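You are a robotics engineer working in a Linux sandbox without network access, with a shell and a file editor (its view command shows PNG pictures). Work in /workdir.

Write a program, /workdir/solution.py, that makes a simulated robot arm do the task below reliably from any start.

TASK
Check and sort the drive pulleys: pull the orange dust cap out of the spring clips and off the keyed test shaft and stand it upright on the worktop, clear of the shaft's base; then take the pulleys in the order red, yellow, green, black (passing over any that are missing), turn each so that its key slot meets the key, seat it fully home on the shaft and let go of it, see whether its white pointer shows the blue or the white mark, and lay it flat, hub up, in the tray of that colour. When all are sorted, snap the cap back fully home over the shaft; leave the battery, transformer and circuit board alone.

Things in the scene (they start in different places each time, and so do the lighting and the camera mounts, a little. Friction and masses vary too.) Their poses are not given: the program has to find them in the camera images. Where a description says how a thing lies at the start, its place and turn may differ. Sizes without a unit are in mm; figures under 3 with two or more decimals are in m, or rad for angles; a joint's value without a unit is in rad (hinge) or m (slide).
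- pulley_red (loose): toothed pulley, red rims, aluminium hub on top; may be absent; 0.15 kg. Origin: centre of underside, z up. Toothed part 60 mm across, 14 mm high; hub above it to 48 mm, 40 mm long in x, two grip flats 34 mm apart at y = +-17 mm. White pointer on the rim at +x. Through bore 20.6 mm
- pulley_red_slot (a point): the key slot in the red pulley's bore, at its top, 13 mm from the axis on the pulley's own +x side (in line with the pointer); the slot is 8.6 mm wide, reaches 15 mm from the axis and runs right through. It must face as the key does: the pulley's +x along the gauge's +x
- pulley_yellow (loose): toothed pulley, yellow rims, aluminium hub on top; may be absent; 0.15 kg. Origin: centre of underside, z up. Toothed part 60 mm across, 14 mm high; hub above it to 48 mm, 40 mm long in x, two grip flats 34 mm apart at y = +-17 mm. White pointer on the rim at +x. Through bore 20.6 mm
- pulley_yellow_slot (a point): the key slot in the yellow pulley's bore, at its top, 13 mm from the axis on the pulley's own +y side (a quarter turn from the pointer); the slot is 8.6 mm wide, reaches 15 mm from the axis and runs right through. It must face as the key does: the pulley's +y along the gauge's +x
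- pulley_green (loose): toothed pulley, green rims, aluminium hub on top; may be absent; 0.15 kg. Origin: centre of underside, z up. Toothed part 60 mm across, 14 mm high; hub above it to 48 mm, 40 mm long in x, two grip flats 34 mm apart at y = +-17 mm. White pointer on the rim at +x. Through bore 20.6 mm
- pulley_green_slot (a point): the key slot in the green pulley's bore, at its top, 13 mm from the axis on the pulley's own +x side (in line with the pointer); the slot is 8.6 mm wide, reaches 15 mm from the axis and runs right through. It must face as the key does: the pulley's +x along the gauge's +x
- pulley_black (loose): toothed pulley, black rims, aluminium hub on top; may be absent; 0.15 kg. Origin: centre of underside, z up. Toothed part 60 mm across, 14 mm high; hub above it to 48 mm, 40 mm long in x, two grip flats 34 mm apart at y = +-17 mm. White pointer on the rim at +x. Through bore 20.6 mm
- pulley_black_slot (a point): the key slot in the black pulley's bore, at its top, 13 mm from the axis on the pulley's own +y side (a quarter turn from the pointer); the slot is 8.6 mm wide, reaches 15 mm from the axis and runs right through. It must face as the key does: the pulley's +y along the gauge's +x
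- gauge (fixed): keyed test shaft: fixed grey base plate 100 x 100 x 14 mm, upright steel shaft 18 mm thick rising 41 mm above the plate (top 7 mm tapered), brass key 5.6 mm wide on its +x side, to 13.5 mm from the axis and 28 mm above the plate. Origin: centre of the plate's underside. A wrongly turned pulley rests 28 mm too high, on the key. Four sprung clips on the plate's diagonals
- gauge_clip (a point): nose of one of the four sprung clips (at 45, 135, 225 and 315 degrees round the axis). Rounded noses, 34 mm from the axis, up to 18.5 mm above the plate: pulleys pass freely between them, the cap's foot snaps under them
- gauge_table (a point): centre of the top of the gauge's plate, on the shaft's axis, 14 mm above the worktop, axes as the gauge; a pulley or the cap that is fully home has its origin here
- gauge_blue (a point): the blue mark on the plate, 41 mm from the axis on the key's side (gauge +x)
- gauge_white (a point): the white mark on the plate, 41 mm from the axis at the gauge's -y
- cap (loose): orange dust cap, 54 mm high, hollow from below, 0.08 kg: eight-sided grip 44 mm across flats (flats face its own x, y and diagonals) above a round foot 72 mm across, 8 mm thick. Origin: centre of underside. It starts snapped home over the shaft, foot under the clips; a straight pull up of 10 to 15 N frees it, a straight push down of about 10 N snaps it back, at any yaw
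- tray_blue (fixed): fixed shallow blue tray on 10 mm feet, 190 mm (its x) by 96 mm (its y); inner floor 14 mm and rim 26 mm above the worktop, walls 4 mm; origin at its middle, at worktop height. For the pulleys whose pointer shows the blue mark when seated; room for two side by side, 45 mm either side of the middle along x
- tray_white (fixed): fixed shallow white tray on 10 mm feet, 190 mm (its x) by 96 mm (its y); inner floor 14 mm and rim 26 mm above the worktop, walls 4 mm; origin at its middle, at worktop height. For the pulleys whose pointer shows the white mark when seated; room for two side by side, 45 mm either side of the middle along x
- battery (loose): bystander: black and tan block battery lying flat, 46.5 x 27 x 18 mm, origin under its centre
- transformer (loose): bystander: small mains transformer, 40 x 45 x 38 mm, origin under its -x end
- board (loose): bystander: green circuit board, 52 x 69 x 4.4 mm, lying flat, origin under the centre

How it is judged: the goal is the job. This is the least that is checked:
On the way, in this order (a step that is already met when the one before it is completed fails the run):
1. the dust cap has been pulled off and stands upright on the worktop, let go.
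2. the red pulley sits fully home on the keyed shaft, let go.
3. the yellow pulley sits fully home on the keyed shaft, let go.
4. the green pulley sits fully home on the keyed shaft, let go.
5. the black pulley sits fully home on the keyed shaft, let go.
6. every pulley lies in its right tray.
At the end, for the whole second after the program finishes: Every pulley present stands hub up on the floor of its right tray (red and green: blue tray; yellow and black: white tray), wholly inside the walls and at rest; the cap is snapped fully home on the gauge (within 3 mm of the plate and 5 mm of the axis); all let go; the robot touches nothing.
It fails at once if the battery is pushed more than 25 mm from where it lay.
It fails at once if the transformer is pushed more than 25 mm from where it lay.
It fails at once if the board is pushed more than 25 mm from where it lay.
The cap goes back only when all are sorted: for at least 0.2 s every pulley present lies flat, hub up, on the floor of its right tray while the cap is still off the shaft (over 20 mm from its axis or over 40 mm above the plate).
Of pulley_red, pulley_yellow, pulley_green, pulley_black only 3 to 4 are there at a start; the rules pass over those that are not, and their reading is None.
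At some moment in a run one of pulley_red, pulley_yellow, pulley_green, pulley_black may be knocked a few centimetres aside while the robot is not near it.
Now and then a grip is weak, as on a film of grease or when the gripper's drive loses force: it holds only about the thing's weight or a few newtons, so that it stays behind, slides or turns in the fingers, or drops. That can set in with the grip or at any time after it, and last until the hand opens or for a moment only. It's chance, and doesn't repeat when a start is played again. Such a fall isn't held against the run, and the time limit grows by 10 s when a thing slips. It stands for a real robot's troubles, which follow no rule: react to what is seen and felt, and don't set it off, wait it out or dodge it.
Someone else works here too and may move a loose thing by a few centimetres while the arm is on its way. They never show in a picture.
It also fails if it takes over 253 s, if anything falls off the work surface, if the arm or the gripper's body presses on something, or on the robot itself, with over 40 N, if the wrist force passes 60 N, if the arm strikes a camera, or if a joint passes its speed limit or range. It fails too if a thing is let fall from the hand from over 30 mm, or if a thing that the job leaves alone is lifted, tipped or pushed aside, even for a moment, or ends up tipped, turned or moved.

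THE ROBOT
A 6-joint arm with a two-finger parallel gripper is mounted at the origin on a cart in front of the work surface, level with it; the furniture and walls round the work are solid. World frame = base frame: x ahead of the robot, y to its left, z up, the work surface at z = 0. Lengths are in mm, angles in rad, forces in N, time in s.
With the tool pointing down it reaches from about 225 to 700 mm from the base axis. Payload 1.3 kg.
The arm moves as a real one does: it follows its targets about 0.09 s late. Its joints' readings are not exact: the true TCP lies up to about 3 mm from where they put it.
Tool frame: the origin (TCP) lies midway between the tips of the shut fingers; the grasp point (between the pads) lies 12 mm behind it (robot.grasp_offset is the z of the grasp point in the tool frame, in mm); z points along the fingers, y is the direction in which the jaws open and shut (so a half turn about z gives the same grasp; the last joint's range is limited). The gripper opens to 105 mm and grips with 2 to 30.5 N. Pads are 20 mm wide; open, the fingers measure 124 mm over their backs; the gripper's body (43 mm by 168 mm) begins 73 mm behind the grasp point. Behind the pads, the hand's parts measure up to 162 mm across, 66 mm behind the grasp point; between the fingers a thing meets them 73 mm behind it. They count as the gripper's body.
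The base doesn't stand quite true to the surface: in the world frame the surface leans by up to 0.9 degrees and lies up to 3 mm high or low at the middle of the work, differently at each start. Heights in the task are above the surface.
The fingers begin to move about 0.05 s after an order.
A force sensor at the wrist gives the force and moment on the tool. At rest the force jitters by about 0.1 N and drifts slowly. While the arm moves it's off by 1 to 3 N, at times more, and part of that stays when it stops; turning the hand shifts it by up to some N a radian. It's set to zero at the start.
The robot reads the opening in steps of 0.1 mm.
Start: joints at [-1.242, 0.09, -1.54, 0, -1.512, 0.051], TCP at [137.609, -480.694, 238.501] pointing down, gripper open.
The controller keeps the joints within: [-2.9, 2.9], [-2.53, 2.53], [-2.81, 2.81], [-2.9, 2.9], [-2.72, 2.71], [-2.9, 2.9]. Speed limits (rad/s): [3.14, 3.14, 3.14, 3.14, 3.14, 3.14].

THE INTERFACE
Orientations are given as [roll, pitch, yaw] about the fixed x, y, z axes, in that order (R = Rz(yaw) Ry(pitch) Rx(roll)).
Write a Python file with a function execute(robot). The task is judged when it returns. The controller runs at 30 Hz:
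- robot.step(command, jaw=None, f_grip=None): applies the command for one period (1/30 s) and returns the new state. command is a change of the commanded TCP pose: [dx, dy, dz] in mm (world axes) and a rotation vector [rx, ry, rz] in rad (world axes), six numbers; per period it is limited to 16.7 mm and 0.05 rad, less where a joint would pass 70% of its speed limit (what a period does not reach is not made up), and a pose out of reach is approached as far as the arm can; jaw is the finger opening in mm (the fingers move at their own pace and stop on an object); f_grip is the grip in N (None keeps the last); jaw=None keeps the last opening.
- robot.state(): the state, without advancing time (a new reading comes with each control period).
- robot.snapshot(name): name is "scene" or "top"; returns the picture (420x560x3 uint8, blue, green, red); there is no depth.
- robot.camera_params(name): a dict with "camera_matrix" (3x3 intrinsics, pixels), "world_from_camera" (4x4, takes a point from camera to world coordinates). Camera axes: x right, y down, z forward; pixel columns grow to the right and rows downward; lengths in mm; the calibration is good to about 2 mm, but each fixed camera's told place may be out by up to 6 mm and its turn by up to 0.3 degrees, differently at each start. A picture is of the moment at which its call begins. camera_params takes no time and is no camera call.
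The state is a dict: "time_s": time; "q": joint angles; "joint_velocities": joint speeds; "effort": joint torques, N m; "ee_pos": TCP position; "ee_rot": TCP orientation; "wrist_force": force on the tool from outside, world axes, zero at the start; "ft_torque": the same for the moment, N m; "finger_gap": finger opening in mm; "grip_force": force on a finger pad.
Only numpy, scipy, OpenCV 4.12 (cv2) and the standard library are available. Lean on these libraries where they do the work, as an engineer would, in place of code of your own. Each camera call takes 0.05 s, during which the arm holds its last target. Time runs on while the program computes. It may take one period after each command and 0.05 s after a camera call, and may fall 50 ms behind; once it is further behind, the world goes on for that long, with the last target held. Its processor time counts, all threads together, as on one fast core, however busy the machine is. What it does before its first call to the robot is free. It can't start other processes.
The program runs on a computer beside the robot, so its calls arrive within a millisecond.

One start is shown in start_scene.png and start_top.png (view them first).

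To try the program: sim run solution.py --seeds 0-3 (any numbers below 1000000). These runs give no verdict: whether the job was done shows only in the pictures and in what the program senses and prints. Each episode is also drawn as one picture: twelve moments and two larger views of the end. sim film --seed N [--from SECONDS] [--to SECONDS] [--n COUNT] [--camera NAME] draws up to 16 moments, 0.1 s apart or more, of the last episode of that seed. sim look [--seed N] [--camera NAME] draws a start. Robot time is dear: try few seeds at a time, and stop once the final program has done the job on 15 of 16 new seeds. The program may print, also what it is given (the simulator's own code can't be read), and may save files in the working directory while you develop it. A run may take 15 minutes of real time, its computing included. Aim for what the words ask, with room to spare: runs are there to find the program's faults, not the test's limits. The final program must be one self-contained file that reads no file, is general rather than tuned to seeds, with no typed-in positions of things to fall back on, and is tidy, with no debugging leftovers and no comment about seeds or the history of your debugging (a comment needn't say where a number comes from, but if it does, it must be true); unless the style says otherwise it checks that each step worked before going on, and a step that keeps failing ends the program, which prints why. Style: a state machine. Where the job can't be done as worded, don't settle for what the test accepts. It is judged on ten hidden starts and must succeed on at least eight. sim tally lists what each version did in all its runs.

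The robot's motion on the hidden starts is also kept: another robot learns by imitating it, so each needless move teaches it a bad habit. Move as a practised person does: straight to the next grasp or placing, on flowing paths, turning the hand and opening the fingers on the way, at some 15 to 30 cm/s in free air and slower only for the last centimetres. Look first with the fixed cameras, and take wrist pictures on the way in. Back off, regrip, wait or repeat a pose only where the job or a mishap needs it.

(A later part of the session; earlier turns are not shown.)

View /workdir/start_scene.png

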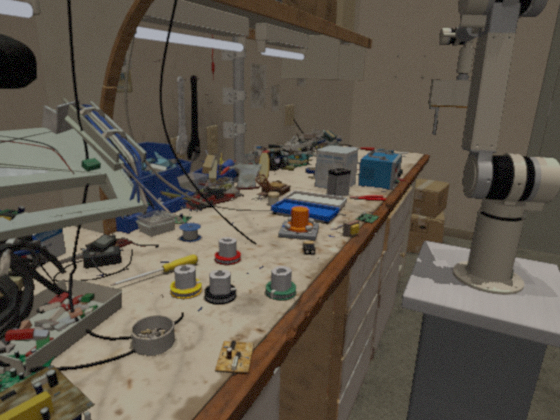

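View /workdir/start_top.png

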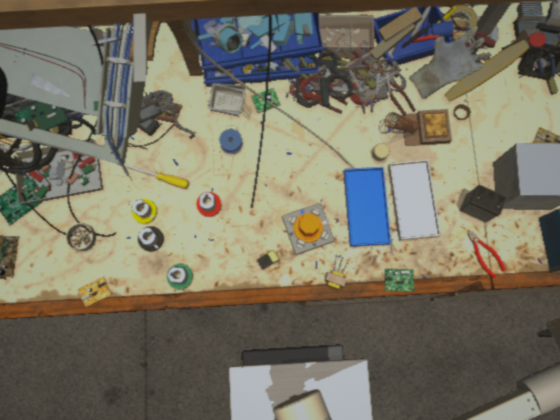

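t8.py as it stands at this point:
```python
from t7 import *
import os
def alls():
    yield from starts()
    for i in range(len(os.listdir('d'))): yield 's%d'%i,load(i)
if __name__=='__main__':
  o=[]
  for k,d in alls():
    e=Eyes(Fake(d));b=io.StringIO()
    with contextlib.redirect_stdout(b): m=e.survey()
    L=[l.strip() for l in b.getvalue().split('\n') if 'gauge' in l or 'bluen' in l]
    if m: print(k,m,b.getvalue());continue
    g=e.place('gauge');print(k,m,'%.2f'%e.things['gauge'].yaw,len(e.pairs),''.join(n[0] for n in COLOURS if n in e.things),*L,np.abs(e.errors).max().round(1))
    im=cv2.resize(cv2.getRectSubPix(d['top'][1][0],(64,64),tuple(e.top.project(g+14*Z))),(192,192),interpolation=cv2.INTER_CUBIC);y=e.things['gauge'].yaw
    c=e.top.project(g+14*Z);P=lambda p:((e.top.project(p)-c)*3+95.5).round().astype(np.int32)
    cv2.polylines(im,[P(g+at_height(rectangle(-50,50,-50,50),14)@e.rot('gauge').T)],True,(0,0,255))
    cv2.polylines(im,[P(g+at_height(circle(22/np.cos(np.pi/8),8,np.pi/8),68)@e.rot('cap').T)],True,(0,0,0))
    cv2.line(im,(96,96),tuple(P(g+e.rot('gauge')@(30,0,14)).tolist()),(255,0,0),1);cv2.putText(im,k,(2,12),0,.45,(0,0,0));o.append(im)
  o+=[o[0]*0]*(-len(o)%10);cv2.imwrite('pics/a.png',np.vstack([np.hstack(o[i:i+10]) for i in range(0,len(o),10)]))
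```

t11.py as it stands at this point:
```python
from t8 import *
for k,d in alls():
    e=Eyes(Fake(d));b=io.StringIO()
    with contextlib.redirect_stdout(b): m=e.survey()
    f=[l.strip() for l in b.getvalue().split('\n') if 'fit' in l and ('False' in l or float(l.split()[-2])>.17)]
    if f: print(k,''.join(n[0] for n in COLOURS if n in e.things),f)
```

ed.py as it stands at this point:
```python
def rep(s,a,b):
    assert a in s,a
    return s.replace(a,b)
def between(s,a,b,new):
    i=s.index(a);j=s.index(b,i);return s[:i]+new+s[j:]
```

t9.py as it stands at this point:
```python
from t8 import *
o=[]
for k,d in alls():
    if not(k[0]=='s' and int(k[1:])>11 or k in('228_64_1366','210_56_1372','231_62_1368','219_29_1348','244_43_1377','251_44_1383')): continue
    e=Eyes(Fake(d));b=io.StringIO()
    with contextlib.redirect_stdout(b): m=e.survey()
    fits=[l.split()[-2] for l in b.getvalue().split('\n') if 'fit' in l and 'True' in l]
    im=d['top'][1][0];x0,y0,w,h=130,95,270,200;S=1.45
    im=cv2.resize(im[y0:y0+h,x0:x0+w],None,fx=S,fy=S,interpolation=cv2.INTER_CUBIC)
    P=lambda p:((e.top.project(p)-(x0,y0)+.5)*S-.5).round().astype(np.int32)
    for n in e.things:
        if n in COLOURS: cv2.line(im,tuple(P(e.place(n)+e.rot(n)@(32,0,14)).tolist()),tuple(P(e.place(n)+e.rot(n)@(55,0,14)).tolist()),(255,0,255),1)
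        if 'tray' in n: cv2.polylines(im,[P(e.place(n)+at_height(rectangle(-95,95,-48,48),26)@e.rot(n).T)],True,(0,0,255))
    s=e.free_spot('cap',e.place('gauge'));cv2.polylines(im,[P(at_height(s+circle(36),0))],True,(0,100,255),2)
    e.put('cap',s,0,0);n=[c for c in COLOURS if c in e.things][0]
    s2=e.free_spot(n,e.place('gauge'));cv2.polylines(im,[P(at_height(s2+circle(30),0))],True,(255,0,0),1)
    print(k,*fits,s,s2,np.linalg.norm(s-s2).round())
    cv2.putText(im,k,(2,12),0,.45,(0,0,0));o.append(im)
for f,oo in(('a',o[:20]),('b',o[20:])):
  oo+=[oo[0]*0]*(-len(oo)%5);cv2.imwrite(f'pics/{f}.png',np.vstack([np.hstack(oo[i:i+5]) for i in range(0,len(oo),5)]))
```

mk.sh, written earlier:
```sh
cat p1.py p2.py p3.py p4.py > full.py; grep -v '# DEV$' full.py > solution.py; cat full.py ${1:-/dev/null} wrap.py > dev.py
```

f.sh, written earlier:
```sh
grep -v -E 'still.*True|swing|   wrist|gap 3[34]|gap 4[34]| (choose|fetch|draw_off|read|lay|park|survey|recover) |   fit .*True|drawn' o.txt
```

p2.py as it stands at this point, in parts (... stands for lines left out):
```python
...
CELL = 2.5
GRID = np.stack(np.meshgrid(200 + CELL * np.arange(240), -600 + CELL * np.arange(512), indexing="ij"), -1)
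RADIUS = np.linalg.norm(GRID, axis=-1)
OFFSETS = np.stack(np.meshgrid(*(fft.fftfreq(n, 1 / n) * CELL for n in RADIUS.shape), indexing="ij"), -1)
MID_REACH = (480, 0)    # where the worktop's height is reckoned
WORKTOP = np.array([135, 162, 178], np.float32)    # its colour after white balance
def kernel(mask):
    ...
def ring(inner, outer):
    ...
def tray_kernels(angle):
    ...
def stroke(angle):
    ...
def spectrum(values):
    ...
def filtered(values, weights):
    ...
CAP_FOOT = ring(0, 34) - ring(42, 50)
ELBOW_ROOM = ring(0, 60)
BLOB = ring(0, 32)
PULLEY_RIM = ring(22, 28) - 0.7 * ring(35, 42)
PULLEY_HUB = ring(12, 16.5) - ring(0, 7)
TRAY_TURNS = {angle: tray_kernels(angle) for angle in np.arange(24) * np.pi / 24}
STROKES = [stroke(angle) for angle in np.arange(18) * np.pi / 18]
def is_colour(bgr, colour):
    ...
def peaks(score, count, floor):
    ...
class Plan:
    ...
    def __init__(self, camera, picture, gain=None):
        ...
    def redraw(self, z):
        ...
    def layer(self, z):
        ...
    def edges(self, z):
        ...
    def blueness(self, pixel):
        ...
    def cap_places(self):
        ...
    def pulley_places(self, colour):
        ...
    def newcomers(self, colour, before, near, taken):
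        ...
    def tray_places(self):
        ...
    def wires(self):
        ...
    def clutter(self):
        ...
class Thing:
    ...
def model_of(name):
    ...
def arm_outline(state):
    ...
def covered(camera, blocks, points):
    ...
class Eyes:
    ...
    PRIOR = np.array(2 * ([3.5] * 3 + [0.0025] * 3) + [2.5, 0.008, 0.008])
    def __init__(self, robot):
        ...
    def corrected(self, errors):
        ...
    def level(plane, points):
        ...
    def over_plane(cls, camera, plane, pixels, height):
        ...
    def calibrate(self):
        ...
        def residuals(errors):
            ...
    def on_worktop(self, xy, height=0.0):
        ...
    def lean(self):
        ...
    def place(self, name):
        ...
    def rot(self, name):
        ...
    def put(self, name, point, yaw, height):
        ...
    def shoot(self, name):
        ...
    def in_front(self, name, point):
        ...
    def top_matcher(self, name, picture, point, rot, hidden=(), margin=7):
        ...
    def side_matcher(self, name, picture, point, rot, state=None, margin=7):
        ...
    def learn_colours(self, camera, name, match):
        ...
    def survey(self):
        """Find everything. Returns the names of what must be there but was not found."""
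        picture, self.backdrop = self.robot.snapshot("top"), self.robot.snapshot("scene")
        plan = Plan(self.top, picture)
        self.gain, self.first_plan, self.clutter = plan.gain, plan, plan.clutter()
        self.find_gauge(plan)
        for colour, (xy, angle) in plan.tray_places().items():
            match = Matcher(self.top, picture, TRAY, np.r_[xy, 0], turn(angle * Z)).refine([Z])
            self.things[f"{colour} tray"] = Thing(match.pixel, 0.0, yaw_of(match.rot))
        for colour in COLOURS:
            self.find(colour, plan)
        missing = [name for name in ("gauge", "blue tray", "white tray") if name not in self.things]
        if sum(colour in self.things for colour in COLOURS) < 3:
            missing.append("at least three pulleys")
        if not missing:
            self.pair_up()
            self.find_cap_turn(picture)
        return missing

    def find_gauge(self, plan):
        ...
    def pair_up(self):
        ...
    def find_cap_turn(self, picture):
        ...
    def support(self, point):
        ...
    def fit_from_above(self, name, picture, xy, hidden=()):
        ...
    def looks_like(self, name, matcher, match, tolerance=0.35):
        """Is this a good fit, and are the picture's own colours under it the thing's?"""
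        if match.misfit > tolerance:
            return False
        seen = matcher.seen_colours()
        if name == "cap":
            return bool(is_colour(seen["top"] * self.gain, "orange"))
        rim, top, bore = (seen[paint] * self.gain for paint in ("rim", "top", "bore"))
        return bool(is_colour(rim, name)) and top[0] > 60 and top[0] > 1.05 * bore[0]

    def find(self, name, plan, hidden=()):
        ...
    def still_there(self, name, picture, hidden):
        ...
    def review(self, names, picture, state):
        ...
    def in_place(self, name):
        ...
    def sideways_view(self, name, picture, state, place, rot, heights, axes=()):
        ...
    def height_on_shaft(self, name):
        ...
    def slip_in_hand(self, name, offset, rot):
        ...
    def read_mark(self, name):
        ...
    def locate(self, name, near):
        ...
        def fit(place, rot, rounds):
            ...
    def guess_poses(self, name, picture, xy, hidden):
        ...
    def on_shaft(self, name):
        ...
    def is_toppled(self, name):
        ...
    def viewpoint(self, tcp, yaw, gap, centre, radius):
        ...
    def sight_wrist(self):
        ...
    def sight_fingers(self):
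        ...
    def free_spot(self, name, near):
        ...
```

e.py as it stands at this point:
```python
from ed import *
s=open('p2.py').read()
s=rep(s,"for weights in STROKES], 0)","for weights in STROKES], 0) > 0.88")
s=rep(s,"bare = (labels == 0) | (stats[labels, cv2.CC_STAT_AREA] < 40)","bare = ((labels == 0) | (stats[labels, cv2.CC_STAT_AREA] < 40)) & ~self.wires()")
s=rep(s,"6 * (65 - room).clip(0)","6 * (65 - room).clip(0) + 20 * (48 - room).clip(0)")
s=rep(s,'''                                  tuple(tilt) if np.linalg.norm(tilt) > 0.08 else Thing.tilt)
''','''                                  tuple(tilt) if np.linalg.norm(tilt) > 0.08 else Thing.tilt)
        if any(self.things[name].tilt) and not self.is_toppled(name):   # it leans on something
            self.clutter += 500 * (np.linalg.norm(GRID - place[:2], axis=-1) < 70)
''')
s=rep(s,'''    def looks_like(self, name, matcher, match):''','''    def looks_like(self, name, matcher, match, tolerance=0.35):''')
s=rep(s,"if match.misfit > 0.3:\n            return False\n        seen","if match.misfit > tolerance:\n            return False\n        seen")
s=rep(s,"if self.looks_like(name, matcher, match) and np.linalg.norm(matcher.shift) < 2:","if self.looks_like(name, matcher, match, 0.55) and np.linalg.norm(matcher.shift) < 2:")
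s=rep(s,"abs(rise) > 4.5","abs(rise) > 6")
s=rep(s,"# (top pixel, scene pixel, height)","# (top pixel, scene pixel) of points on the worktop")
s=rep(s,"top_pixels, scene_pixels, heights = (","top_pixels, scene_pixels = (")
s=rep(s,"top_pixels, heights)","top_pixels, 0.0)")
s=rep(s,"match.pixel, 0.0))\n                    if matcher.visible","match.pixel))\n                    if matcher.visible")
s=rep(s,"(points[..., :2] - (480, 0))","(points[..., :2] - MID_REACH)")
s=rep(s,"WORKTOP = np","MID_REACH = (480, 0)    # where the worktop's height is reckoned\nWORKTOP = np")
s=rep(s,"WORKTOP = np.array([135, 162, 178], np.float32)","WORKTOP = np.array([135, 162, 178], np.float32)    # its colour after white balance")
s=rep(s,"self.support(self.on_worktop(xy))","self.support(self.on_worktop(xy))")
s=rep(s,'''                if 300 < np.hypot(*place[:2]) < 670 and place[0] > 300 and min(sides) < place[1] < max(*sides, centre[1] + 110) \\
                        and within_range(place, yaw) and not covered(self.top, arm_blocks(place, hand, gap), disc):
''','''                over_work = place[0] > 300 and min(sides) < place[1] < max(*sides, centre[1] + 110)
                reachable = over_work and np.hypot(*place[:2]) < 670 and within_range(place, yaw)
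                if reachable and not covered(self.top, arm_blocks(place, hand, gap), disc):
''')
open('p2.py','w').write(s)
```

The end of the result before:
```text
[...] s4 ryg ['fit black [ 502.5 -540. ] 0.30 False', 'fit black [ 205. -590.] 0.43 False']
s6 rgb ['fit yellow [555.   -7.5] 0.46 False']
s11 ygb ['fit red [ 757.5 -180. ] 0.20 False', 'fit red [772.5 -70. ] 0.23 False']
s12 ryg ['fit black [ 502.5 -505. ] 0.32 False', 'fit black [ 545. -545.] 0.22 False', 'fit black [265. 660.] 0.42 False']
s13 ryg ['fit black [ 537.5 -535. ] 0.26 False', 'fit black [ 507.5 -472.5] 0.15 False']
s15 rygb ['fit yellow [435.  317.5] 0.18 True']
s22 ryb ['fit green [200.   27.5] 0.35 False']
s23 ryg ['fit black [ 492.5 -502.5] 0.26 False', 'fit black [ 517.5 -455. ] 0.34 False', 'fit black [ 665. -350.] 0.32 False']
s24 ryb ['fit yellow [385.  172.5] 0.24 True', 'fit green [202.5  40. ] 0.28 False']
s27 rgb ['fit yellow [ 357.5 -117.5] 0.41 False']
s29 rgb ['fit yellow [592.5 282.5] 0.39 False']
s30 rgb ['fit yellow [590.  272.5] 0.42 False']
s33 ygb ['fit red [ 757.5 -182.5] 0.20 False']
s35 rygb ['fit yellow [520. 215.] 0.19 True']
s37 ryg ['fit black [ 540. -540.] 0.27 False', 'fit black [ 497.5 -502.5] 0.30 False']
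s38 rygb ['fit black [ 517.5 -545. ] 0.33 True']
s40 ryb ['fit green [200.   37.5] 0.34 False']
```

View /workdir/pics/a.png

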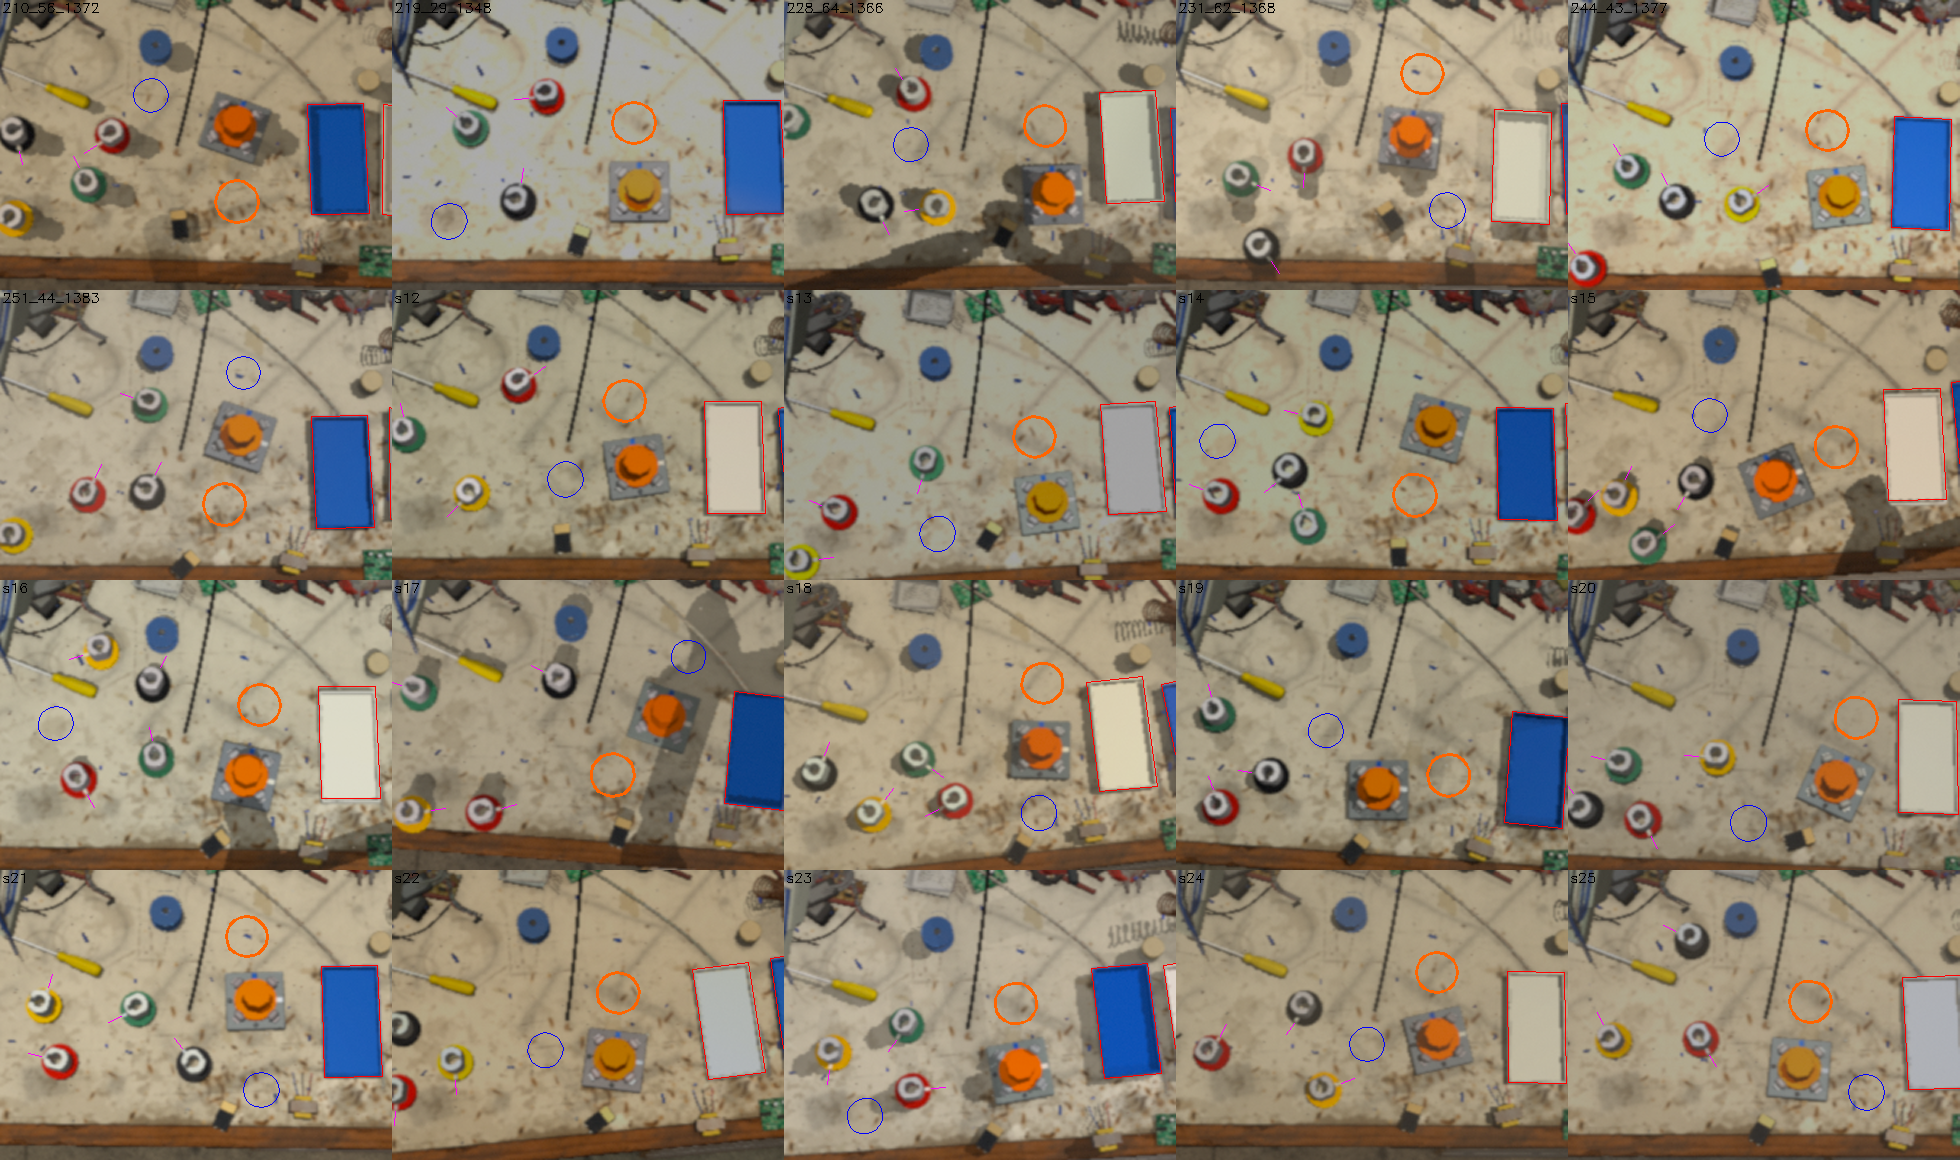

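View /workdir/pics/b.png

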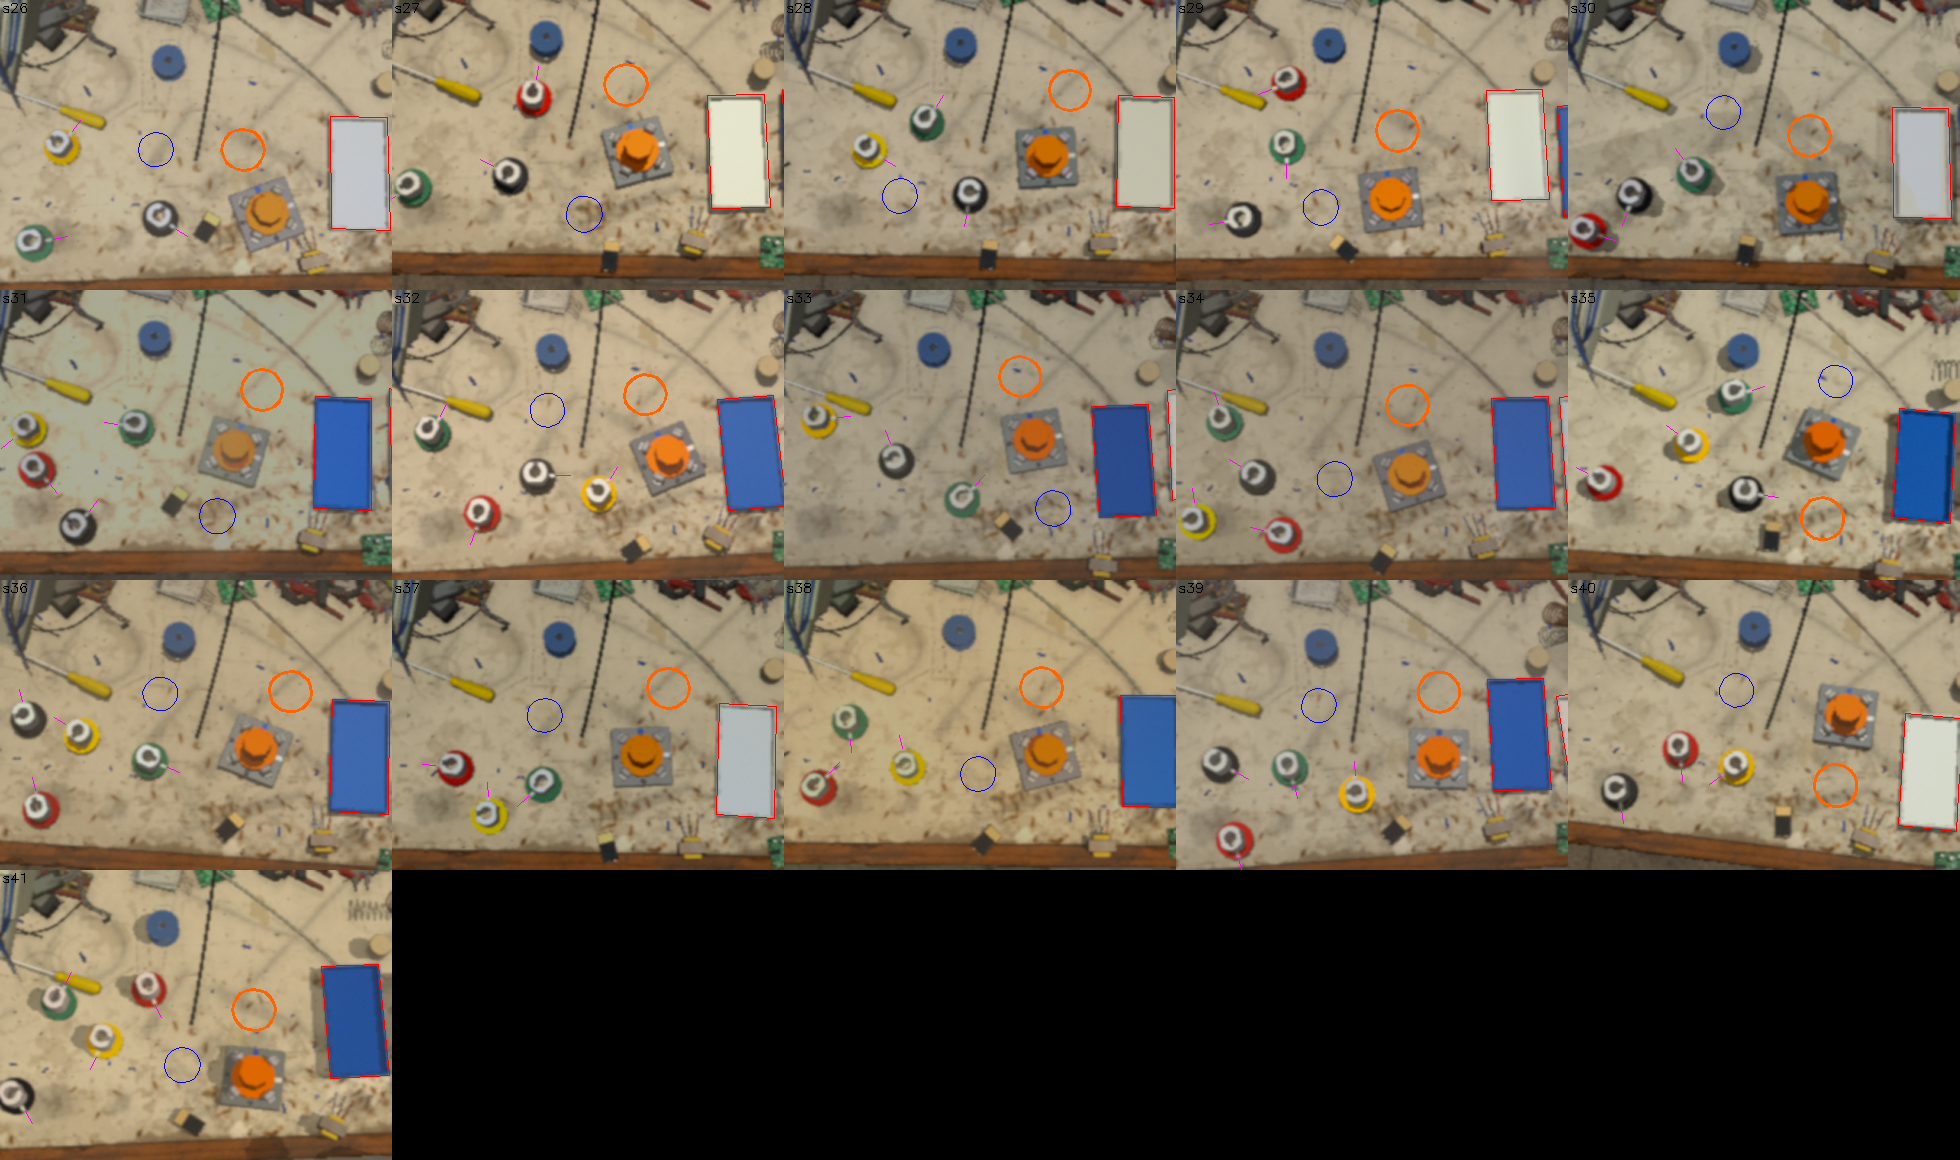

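```bash
cd /workdir; export OPENBLAS_NUM_THREADS=1; cat > t11.py <<'E'
from t8 import *
rows=[]
orig=Eyes.looks_like
def ll(s,name,matcher,match,tolerance=.35):
    r=orig(s,name,matcher,match,tolerance);c={k:v*s.gain for k,v in matcher.seen_colours().items()}
    p=s.top.at_height(match.pixel,np.array(0.));true=p[1]>50 and p[0]>300 and r
    rows.append((name,bool(true),k,p[:2].round(),match.misfit,c['top'],c['rim'],c['bore'],is_colour(c['rim'],name)));return r
Eyes.looks_like=ll
for k,d in alls():
    e=Eyes(Fake(d));b=io.StringIO()
    with contextlib.redirect_stdout(b): m=e.survey()
for n in COLOURS:
    T=[r for r in rows if r[0]==n and r[1]];A=np.array([[r[4],*r[5],*r[6],*r[7],r[5][0]/r[7][0],r[5][0]/r[6][0],np.hypot(*r[3])] for r in T]);print(n,len(T));print(A.min(0));print(A.max(0))
    for r in rows:
        if r[0]==n and not r[1]: print('   ',r[2],r[3],'%.2f'%r[4],*[x.round() for x in r[5:8]],r[8])
E
python3 t11.py
```

```text
red 108
[  0.04 149.2  161.39 169.31   5.92  15.7  127.59  53.67  59.46  69.69   1.59   3.88 423.41]
[  0.12 205.81 218.31 226.8   42.13  53.68 182.27 113.87 131.51 147.94   2.78  29.59 708.36]
    s11 [ 758. -188.] 0.20 [ 67.  80. 102.] [125. 150. 165.] [ 30.  40. 116.] False
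    s11 [ 758. -188.] 0.20 [ 67.  80. 102.] [125. 150. 165.] [ 30.  40. 116.] False
    s11 [779. -69.] 0.23 [46. 52. 84.] [104. 124. 141.] [ 31.  40. 115.] False
    s11 [779. -69.] 0.23 [46. 52. 84.] [104. 124. 141.] [ 31.  40. 115.] False
    s33 [ 762. -187.] 0.20 [ 71.  84. 106.] [125. 149. 165.] [ 29.  39. 113.] False
    s33 [ 762. -187.] 0.20 [ 71.  84. 106.] [125. 149. 165.] [ 29.  39. 113.] False
yellow 102
[   0.05  155.66  160.05  168.4    -5.1   134.98  170.83   63.03   72.39   78.28    1.7  -388.87  422.08]
[    0.24   201.79   211.11   219.2     11.67   176.13   236.43   108.14   134.08   144.38     2.89 15863.92   706.53]
    231_62_1368 [347. -93.] 0.39 [104. 124. 138.] [ 96. 118. 134.] [ 72. 114. 138.] False
    231_62_1368 [347. -93.] 0.39 [104. 124. 138.] [ 96. 118. 134.] [ 72. 114. 138.] False
    231_62_1368 [572. 246.] 0.31 [ 91. 124. 138.] [132. 160. 175.] [ 27. 130. 154.] False
    231_62_1368 [572. 246.] 0.31 [ 91. 124. 138.] [132. 160. 175.] [ 27. 130. 154.] False
    s6 [549.  -8.] 0.46 [ 50. 124. 176.] [ 41. 109. 163.] [ 32. 125. 184.] True
    s6 [549.  -8.] 0.46 [ 50. 124. 176.] [ 41. 109. 163.] [ 32. 125. 184.] True
    s27 [ 357. -121.] 0.41 [125. 143. 160.] [105. 135. 155.] [ 84. 141. 169.] False
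    s27 [ 357. -121.] 0.41 [125. 143. 160.] [105. 135. 155.] [ 84. 141. 169.] False
    s29 [591. 278.] 0.39 [ 49. 136. 160.] [133. 159. 175.] [  4. 147. 177.] False
    s29 [591. 278.] 0.39 [ 49. 136. 160.] [133. 159. 175.] [  4. 147. 177.] False
    s30 [588. 270.] 0.42 [ 46. 142. 166.] [136. 164. 181.] [  3. 155. 187.] False
    s30 [588. 270.] 0.42 [ 46. 142. 166.] [136. 164. 181.] [  3. 155. 187.] False
green 108
[  0.04 145.41 158.03 165.02  49.84  73.12  38.59  62.99  71.91  74.61   1.43   1.95 420.46]
[  0.17 209.68 211.14 223.73  87.85 119.47  80.08 117.62 137.14 147.52   2.63   3.5  681.11]
    s22 [211.  30.] 0.35 [60. 72. 77.] [59. 72. 76.] [61. 74. 78.] False
    s22 [211.  30.] 0.35 [60. 72. 77.] [59. 72. 76.] [61. 74. 78.] False
    s24 [213.  59.] 0.28 [61. 77. 89.] [63. 79. 92.] [63. 80. 93.] False
    s24 [213.  59.] 0.28 [61. 77. 89.] [63. 79. 92.] [63. 80. 93.] False
    s40 [215.  41.] 0.34 [62. 79. 92.] [62. 79. 92.] [62. 78. 91.] False
    s40 [215.  41.] 0.34 [62. 79. 92.] [62. 79. 92.] [62. 78. 91.] False
black 102
[  0.02 147.59 159.81 171.88  23.41  23.72  25.15  61.24  64.9   67.58   1.68   2.9  416.99]
[  0.08 199.58 211.31 219.04  57.92  67.55  73.89 102.94 113.75 121.47   2.88   8.08 712.97]
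    247_48_1345 [ 504. -533.] 0.32 [48. 52. 57.] [42. 45. 51.] [42. 46. 51.] True
    247_48_1345 [ 504. -533.] 0.32 [48. 52. 57.] [42. 45. 51.] [42. 46. 51.] True
    247_48_1345 [ 207. -577.] 0.39 [53. 61. 71.] [54. 63. 74.] [54. 64. 75.] True
    247_48_1345 [ 207. -577.] 0.39 [53. 61. 71.] [54. 63. 74.] [54. 64. 75.] True
    s4 [ 504. -533.] 0.30 [49. 52. 58.] [42. 45. 51.] [42. 46. 51.] True
    s4 [ 504. -533.] 0.30 [49. 52. 58.] [42. 45. 51.] [42. 46. 51.] True
    s4 [ 207. -578.] 0.43 [54. 63. 73.] [54. 62. 73.] [55. 63. 75.] True
    s4 [ 207. -578.] 0.43 [54. 63. 73.] [54. 62. 73.] [55. 63. 75.] True
    s12 [ 499. -497.] 0.32 [34. 37. 40.] [29. 31. 33.] [24. 25. 28.] True
    s12 [ 499. -497.] 0.32 [34. 37. 40.] [29. 31. 33.] [24. 25. 28.] True
    s12 [ 548. -540.] 0.22 [60. 64. 66.] [59. 64. 66.] [60. 62. 62.] True
    s12 [ 548. -540.] 0.22 [60. 64. 66.] [59. 64. 66.] [60. 62. 62.] True
    s12 [263. 653.] 0.42 [59. 75. 87.] [60. 76. 88.] [59. 76. 88.] True
    s12 [263. 653.] 0.42 [59. 75. 87.] [60. 76. 88.] [59. 76. 88.] True
    s13 [ 538. -531.] 0.26 [47. 50. 53.] [44. 48. 51.] [42. 44. 46.] True
    s13 [ 538. -531.] 0.26 [47. 50. 53.] [44. 48. 51.] [42. 44. 46.] True
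    s13 [ 506. -462.] 0.15 [22. 24. 27.] [24. 26. 29.] [25. 27. 30.] True
    s13 [ 506. -462.] 0.15 [22. 24. 27.] [24. 26. 29.] [25. 27. 30.] True
    s23 [ 490. -494.] 0.26 [37. 40. 43.] [31. 33. 35.] [26. 29. 31.] True
    s23 [ 490. -494.] 0.26 [37. 40. 43.] [31. 33. 35.] [26. 29. 31.] True
    s23 [ 509. -457.] 0.34 [31. 33. 35.] [58. 63. 68.] [23. 24. 26.] True
    s23 [ 509. -457.] 0.34 [31. 33. 35.] [58. 63. 68.] [23. 24. 26.] True
    s23 [ 676. -350.] 0.32 [44. 71. 94.] [43. 56. 74.] [ 56. 109. 140.] True
    s23 [ 676. -350.] 0.32 [44. 71. 94.] [43. 56. 74.] [ 56. 109. 140.] True
    s37 [ 543. -537.] 0.27 [50. 53. 54.] [47. 51. 53.] [48. 50. 50.] True
    s37 [ 543. -537.] 0.27 [50. 53. 54.] [47. 51. 53.] [48. 50. 50.] True
    s37 [ 496. -495.] 0.30 [35. 39. 42.] [26. 28. 30.] [20. 22. 24.] True
    s37 [ 496. -495.] 0.30 [35. 39. 42.] [26. 28. 30.] [20. 22. 24.] True
    s38 [ 520. -539.] 0.33 [61. 65. 67.] [52. 56. 58.] [51. 55. 57.] True
    s38 [ 520. -539.] 0.33 [61. 65. 67.] [52. 56. 58.] [51. 55. 57.] True
```

```bash
cd /workdir; export OPENBLAS_NUM_THREADS=1; cat > e.py <<'E'
from ed import *
s=open('p2.py').read()
s=rep(s,'''        return bool(is_colour(rim, name)) and top[0] > 60 and top[0] > 1.05 * bore[0]
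''','''        # A pulley that is known to be there may lie half in the arm's shadow.
        brightness, contrast = (60, 1.05) if name in self.things else (80, 1.25)
        return bool(is_colour(rim, name)) and top[0] > max(brightness, contrast * bore[0])
''')
s=rep(s,'''            self.find(colour, plan)
''','''            if self.find(colour, plan):     # where a pulley has stood, one can stand again
                self.clutter[np.linalg.norm(GRID - self.place(colour)[:2], axis=-1) < 2 * CELL] = 0
''')
s=rep(s,"match, tolerance=0.35)","match, tolerance=0.4)")
open('p2.py','w').write(s)
E
python3 e.py; python3 t8.py | awk '{print $1,$2,$5}' | tr '\n' ';'; python3 t9.py | cut -c1-100| awk '{print $1,$(NF-5),$(NF-4),$(NF-3),$(NF-2),$(NF-1)}' | tr '\n' ';'; sh mk.sh; sim run dev.py --seeds 20,23,25 > o.txt; sh f.sh
```

```text
210_27_1369 [] rygb;210_56_1372 [] rygb;215_33_1361 [] rygb;216_25_1371 [] rygb;216_53_1363 [] rygb;219_29_1348 [] rgb;221_47_1369 [] rygb;225_39_1340 [] rygb;228_64_1366 [] rygb;231_62_1368 [] rgb;234_46_1351 [] rygb;237_33_1378 [] rygb;244_43_1377 [] rygb;247_48_1345 [] ryg;250_48_1346 [] rygb;251_44_1383 [] rygb;s0 [] rygb;s1 [] rygb;s2 [] rygb;s3 [] rygb;s4 [] ryg;s5 [] rygb;s6 [] rgb;s7 [] rygb;s8 [] rygb;s9 [] rygb;s10 [] rygb;s11 [] ygb;s12 [] ryg;s13 [] ryg;s14 [] rygb;s15 [] rygb;s16 [] rygb;s17 [] rygb;s18 [] rygb;s19 [] rgb;s20 [] rygb;s21 [] rygb;s22 [] ryb;s23 [] ryg;s24 [] ryb;s25 [] ryb;s26 [] ygb;s27 [] rgb;s28 [] ygb;s29 [] rgb;s30 [] rgb;s31 [] rygb;s32 [] rygb;s33 [] ygb;s34 [] rygb;s35 [] rygb;s36 [] rygb;s37 [] ryg;s38 [] ryg;s39 [] rygb;s40 [] ryb;s41 [] rygb;210_56_1372 [425. -17.5] [607.5 135. ];219_29_1348 0.05 [555. 17.5] [592.5 162.5];228_64_1366 0.07 [560. -55.] [615. 162.5];231_62_1368 0.04 [645. -22.5] [407.5 -67.5];244_43_1377 [572.5 -30. ] [555. 152.5];251_44_1383 [432.5 15. ] [665. -17.5];s12 0.04 [597.5 -7.5] [460. 92.5];s13 [550. -30.] [392.5 145. ];s14 0.08 [450. -12.5] [535. 325.];s15 0.06 [507.5 -52.5] [575.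 160.];s16 [572.5 -40. ] [445. 257.5];s17 0.04 [437.5 42.5] [652.5 -72.5];s18 0.05 [610. -62.5] [385. -30.];s19 0.05 [465. -52.5] [527.5 162.5];s20 [577.5 -70. ] [390. 102.5];s21 [655. -10.] [387.5 -35. ];s22 0.03 [560. -5.] [472.5 127.5];s23 0.07 [560. 2.5] [415. 180.];s24 [590. -20.] [462.5 100. ];s25 0.02 [550. 15.] [477.5 197.5];s26 0.05 [540. 5.] [545. 152.5];s27 [615. -2.5] [392.5 65. ];s28 0.05 [617.5 -57.5] [425. 230.];s29 0.05 [545. 22.5] [412.5 152.5];s30 0.05 [545. -2.5] [582.5 147.5];s31 [600. -47.5] [382.5 30. ];s32 0.04 [610. -22.5] [592.5 147.5];s33 [645. -17.5] [412.5 -65. ];s34 0.04 [595. 2.5] [467.5 127.5];s35 -20. ] [652.5 -30. ];s36 [612.5 -60. ] [592.5 162.5];s37 [607.5 -55. ] [555. 157.5];s38 0.05 [600. -15.] [445. 92.5];s39 [595. -67.5] [587.5 140. ];s40 0.07 [440. -40.] [585. 147.5];s41 0.03 [545. -15.] [455. 110.];seed 20: ran (61.21 s, 0.44 s of it while the program computed)
  peaks (forces smoothed over 0.04 s; joint_speed as a share of its limit): {'wrist_N': 20.11, 'joint_speed': 0.55}; upsets: ['pulley_red was moved 26 mm at 4.8 s']
  printed:
          blueness [ 0.5  -0.02 -0.03 -0.06]
          gauge 0.24
          fingers [ 1.   -0.87] 0.09
       gap 45.00000000000001 29.97591007753826
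          view cap rise -0.3 aside -0.4 misfit 0.34
       down 0.3
          still red 1.51 0.25 0.08 False
          side red [ 0.1 -0.2] 0.31
    8.9 seat red
          view red rise 0.4 aside -1.4 misfit 0.63
       seat height 0.8 [0. 0. 0.] [-0.99  0.98  7.67]
    red pulley shows the blue mark
          view red rise 0.9 aside 1.1 misfit 0.46
       down 1.0
          side yellow [-0.6  0.3] 0.63
    20.5 seat yellow
          view yellow rise -0.5 aside -1.5 misfit 0.87
       seat height 1.2 [0. 0. 0.] [-0.65  0.05  5.8 ]
    yellow pulley shows the white mark
          view yellow rise -0.8 aside 0.1 misfit 0.66
       down 0.3
          side green [-0. -0.] 0.22
    33.3 seat green
          view green rise -0.3 aside -1.1 misfit 0.26
       seat height 2.0 [0. 0. 0.] [-0.62  0.29  6.48]
    green pulley shows the blue mark
          view green rise 1.4 aside 0.9 misfit 0.22
       down 1.1
          side black [-0.1  0.1] 0.17
    46.1 seat black
          view black rise -1.0 aside -2.0 misfit 0.13
       seat height 1.5 [0. 0. 0.] [-0.78 -0.29  6.41]
    black pulley shows the white mark
          view black rise -0.6 aside 0.3 misfit 0.11
       down 0.6
          side cap [ 0.4 -0. ] 0.33
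       gap 45.00000000000001 29.98600983300946
    56.4 snap cap
          view cap rise -0.2 aside -1.0 misfit 0.33
       snap height -0.4 [-0.7   0.01  0.  ] [-5.    0.68 20.65]
          view cap rise -0.6 aside -0.1 misfit 0.28
    59.8 finish cap
    all pulleys are sorted and the cap is back on
    log 228_64_1366
seed 23: ran (62.87 s, 0.43 s of it while the program computed)
  peaks (forces smoothed over 0.04 s; joint_speed as a share of its limit): {'wrist_N': 15.49, 'joint_speed': 0.5}; upsets: ['pulley_red was moved 27 mm at 2.7 s', 'pulley_black knocked at 30.6 s']
  printed:
          blueness [-0.    0.01 -0.07  0.53]
          gauge 0.13
          fingers [ 0.66 -0.04] 0.29
          view cap rise 0.2 aside -0.1 misfit 0.31
       down -0.2
          still red 1.08 0.70 0.05 False
          side red [ 0.  -0.2] 0.36
    9.0 seat red
          view red rise 0.2 aside -0.2 misfit 0.33
       seat height 1.0 [0. 0. 0.] [-0.64  0.41  4.19]
    red pulley shows the blue mark
          view red rise 1.8 aside 0.0 misfit 0.31
       down 0.7
          side yellow [0. 0.] 0.37
    22.3 seat yellow
          view yellow rise -1.4 aside -0.3 misfit 0.45
       seat height 1.7 [0. 0. 0.] [-0.71  0.01  7.38]
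    yellow pulley shows the white mark
          view yellow rise 0.3 aside 0.6 misfit 0.57
       down 1.0
          side green [-0.2 -0.2] 0.24
    35.3 seat green
          view green rise 0.4 aside -1.1 misfit 0.27
       seat height 1.0 [0. 0. 0.] [-0.77  0.11  5.43]
    green pulley shows the blue mark
          view green rise 2.1 aside 0.6 misfit 0.27
       down -2.5
          still black 96.06 0.02 0.00 False
          side black [-0.  -0.1] 0.2
    47.0 seat black
          view black rise 0.2 aside -1.3 misfit 0.23
       seat height 1.4 [0. 0. 0.] [-0.77 -0.17  4.36]
    black pulley shows the white mark
          view black rise 1.2 aside -0.8 misfit 0.20
       down 0.9
          side cap [0.1 0.1] 0.29
    58.0 snap cap
          view cap rise 0.5 aside -1.0 misfit 0.41
       snap height -0.1 [-1.06 -0.34  0.  ] [-4.85 -0.47 14.74]
          view cap rise -0.2 aside 0.7 misfit 0.34
    61.4 finish cap
    all pulleys are sorted and the cap is back on
    log 210_56_1372
seed 25: ran (51.98 s, 0.41 s of it while the program computed)
  peaks (forces smoothed over 0.04 s; joint_speed as a share of its limit): {'wrist_N': 16.02, 'joint_speed': 0.59}
  printed:
          blueness [-0.05 -0.06 -0.07  0.3 ]
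          gauge 0.16
          fit yellow [342.5 -92.5] 0.39 False
          fit yellow [575.  242.5] 0.31 False
          fingers [ 1.61 -0.16] 0.07
          view cap rise 0.4 aside -2.4 misfit 0.29
       down -0.7
          side red [ 0.1 -0. ] 0.25
    11.0 seat red
          view red rise 0.3 aside -3.5 misfit 0.34
       seat height 0.7 [0.07 0.69 0.  ] [-1.11 -0.6   4.15]
    red pulley shows the blue mark
          view red rise 1.8 aside -0.2 misfit 0.39
       down 1.1
          side green [-0.   0.1] 0.12
    24.4 seat green
          view green rise -1.1 aside -4.0 misfit 0.15
       seat height 0.9 [ 0.2  -0.25  0.  ] [-1.44 -1.09  8.61]
    green pulley shows the blue mark
          view green rise 1.2 aside -1.5 misfit 0.15
       down 1.7
          side black [ 0.1 -0.2] 0.13
    36.8 seat black
          view black rise -0.2 aside -1.9 misfit 0.19
       seat height 0.2 [0. 0. 0.] [-1.86  0.19  7.11]
    black pulley shows the white mark
          view black rise 1.6 aside -1.9 misfit 0.15
       down 0.7
          side cap [ 1.1 -0.1] 0.42
    47.2 snap cap
          view cap rise 0.4 aside -2.9 misfit 0.28
       snap height 0.1 [-0.9   0.49  0.  ] [-5.81  1.46 15.83]
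          view cap rise 0.3 aside -0.2 misfit 0.30
    50.5 finish cap
    all pulleys are sorted and the cap is back on
    log 231_62_1368
3 run
```

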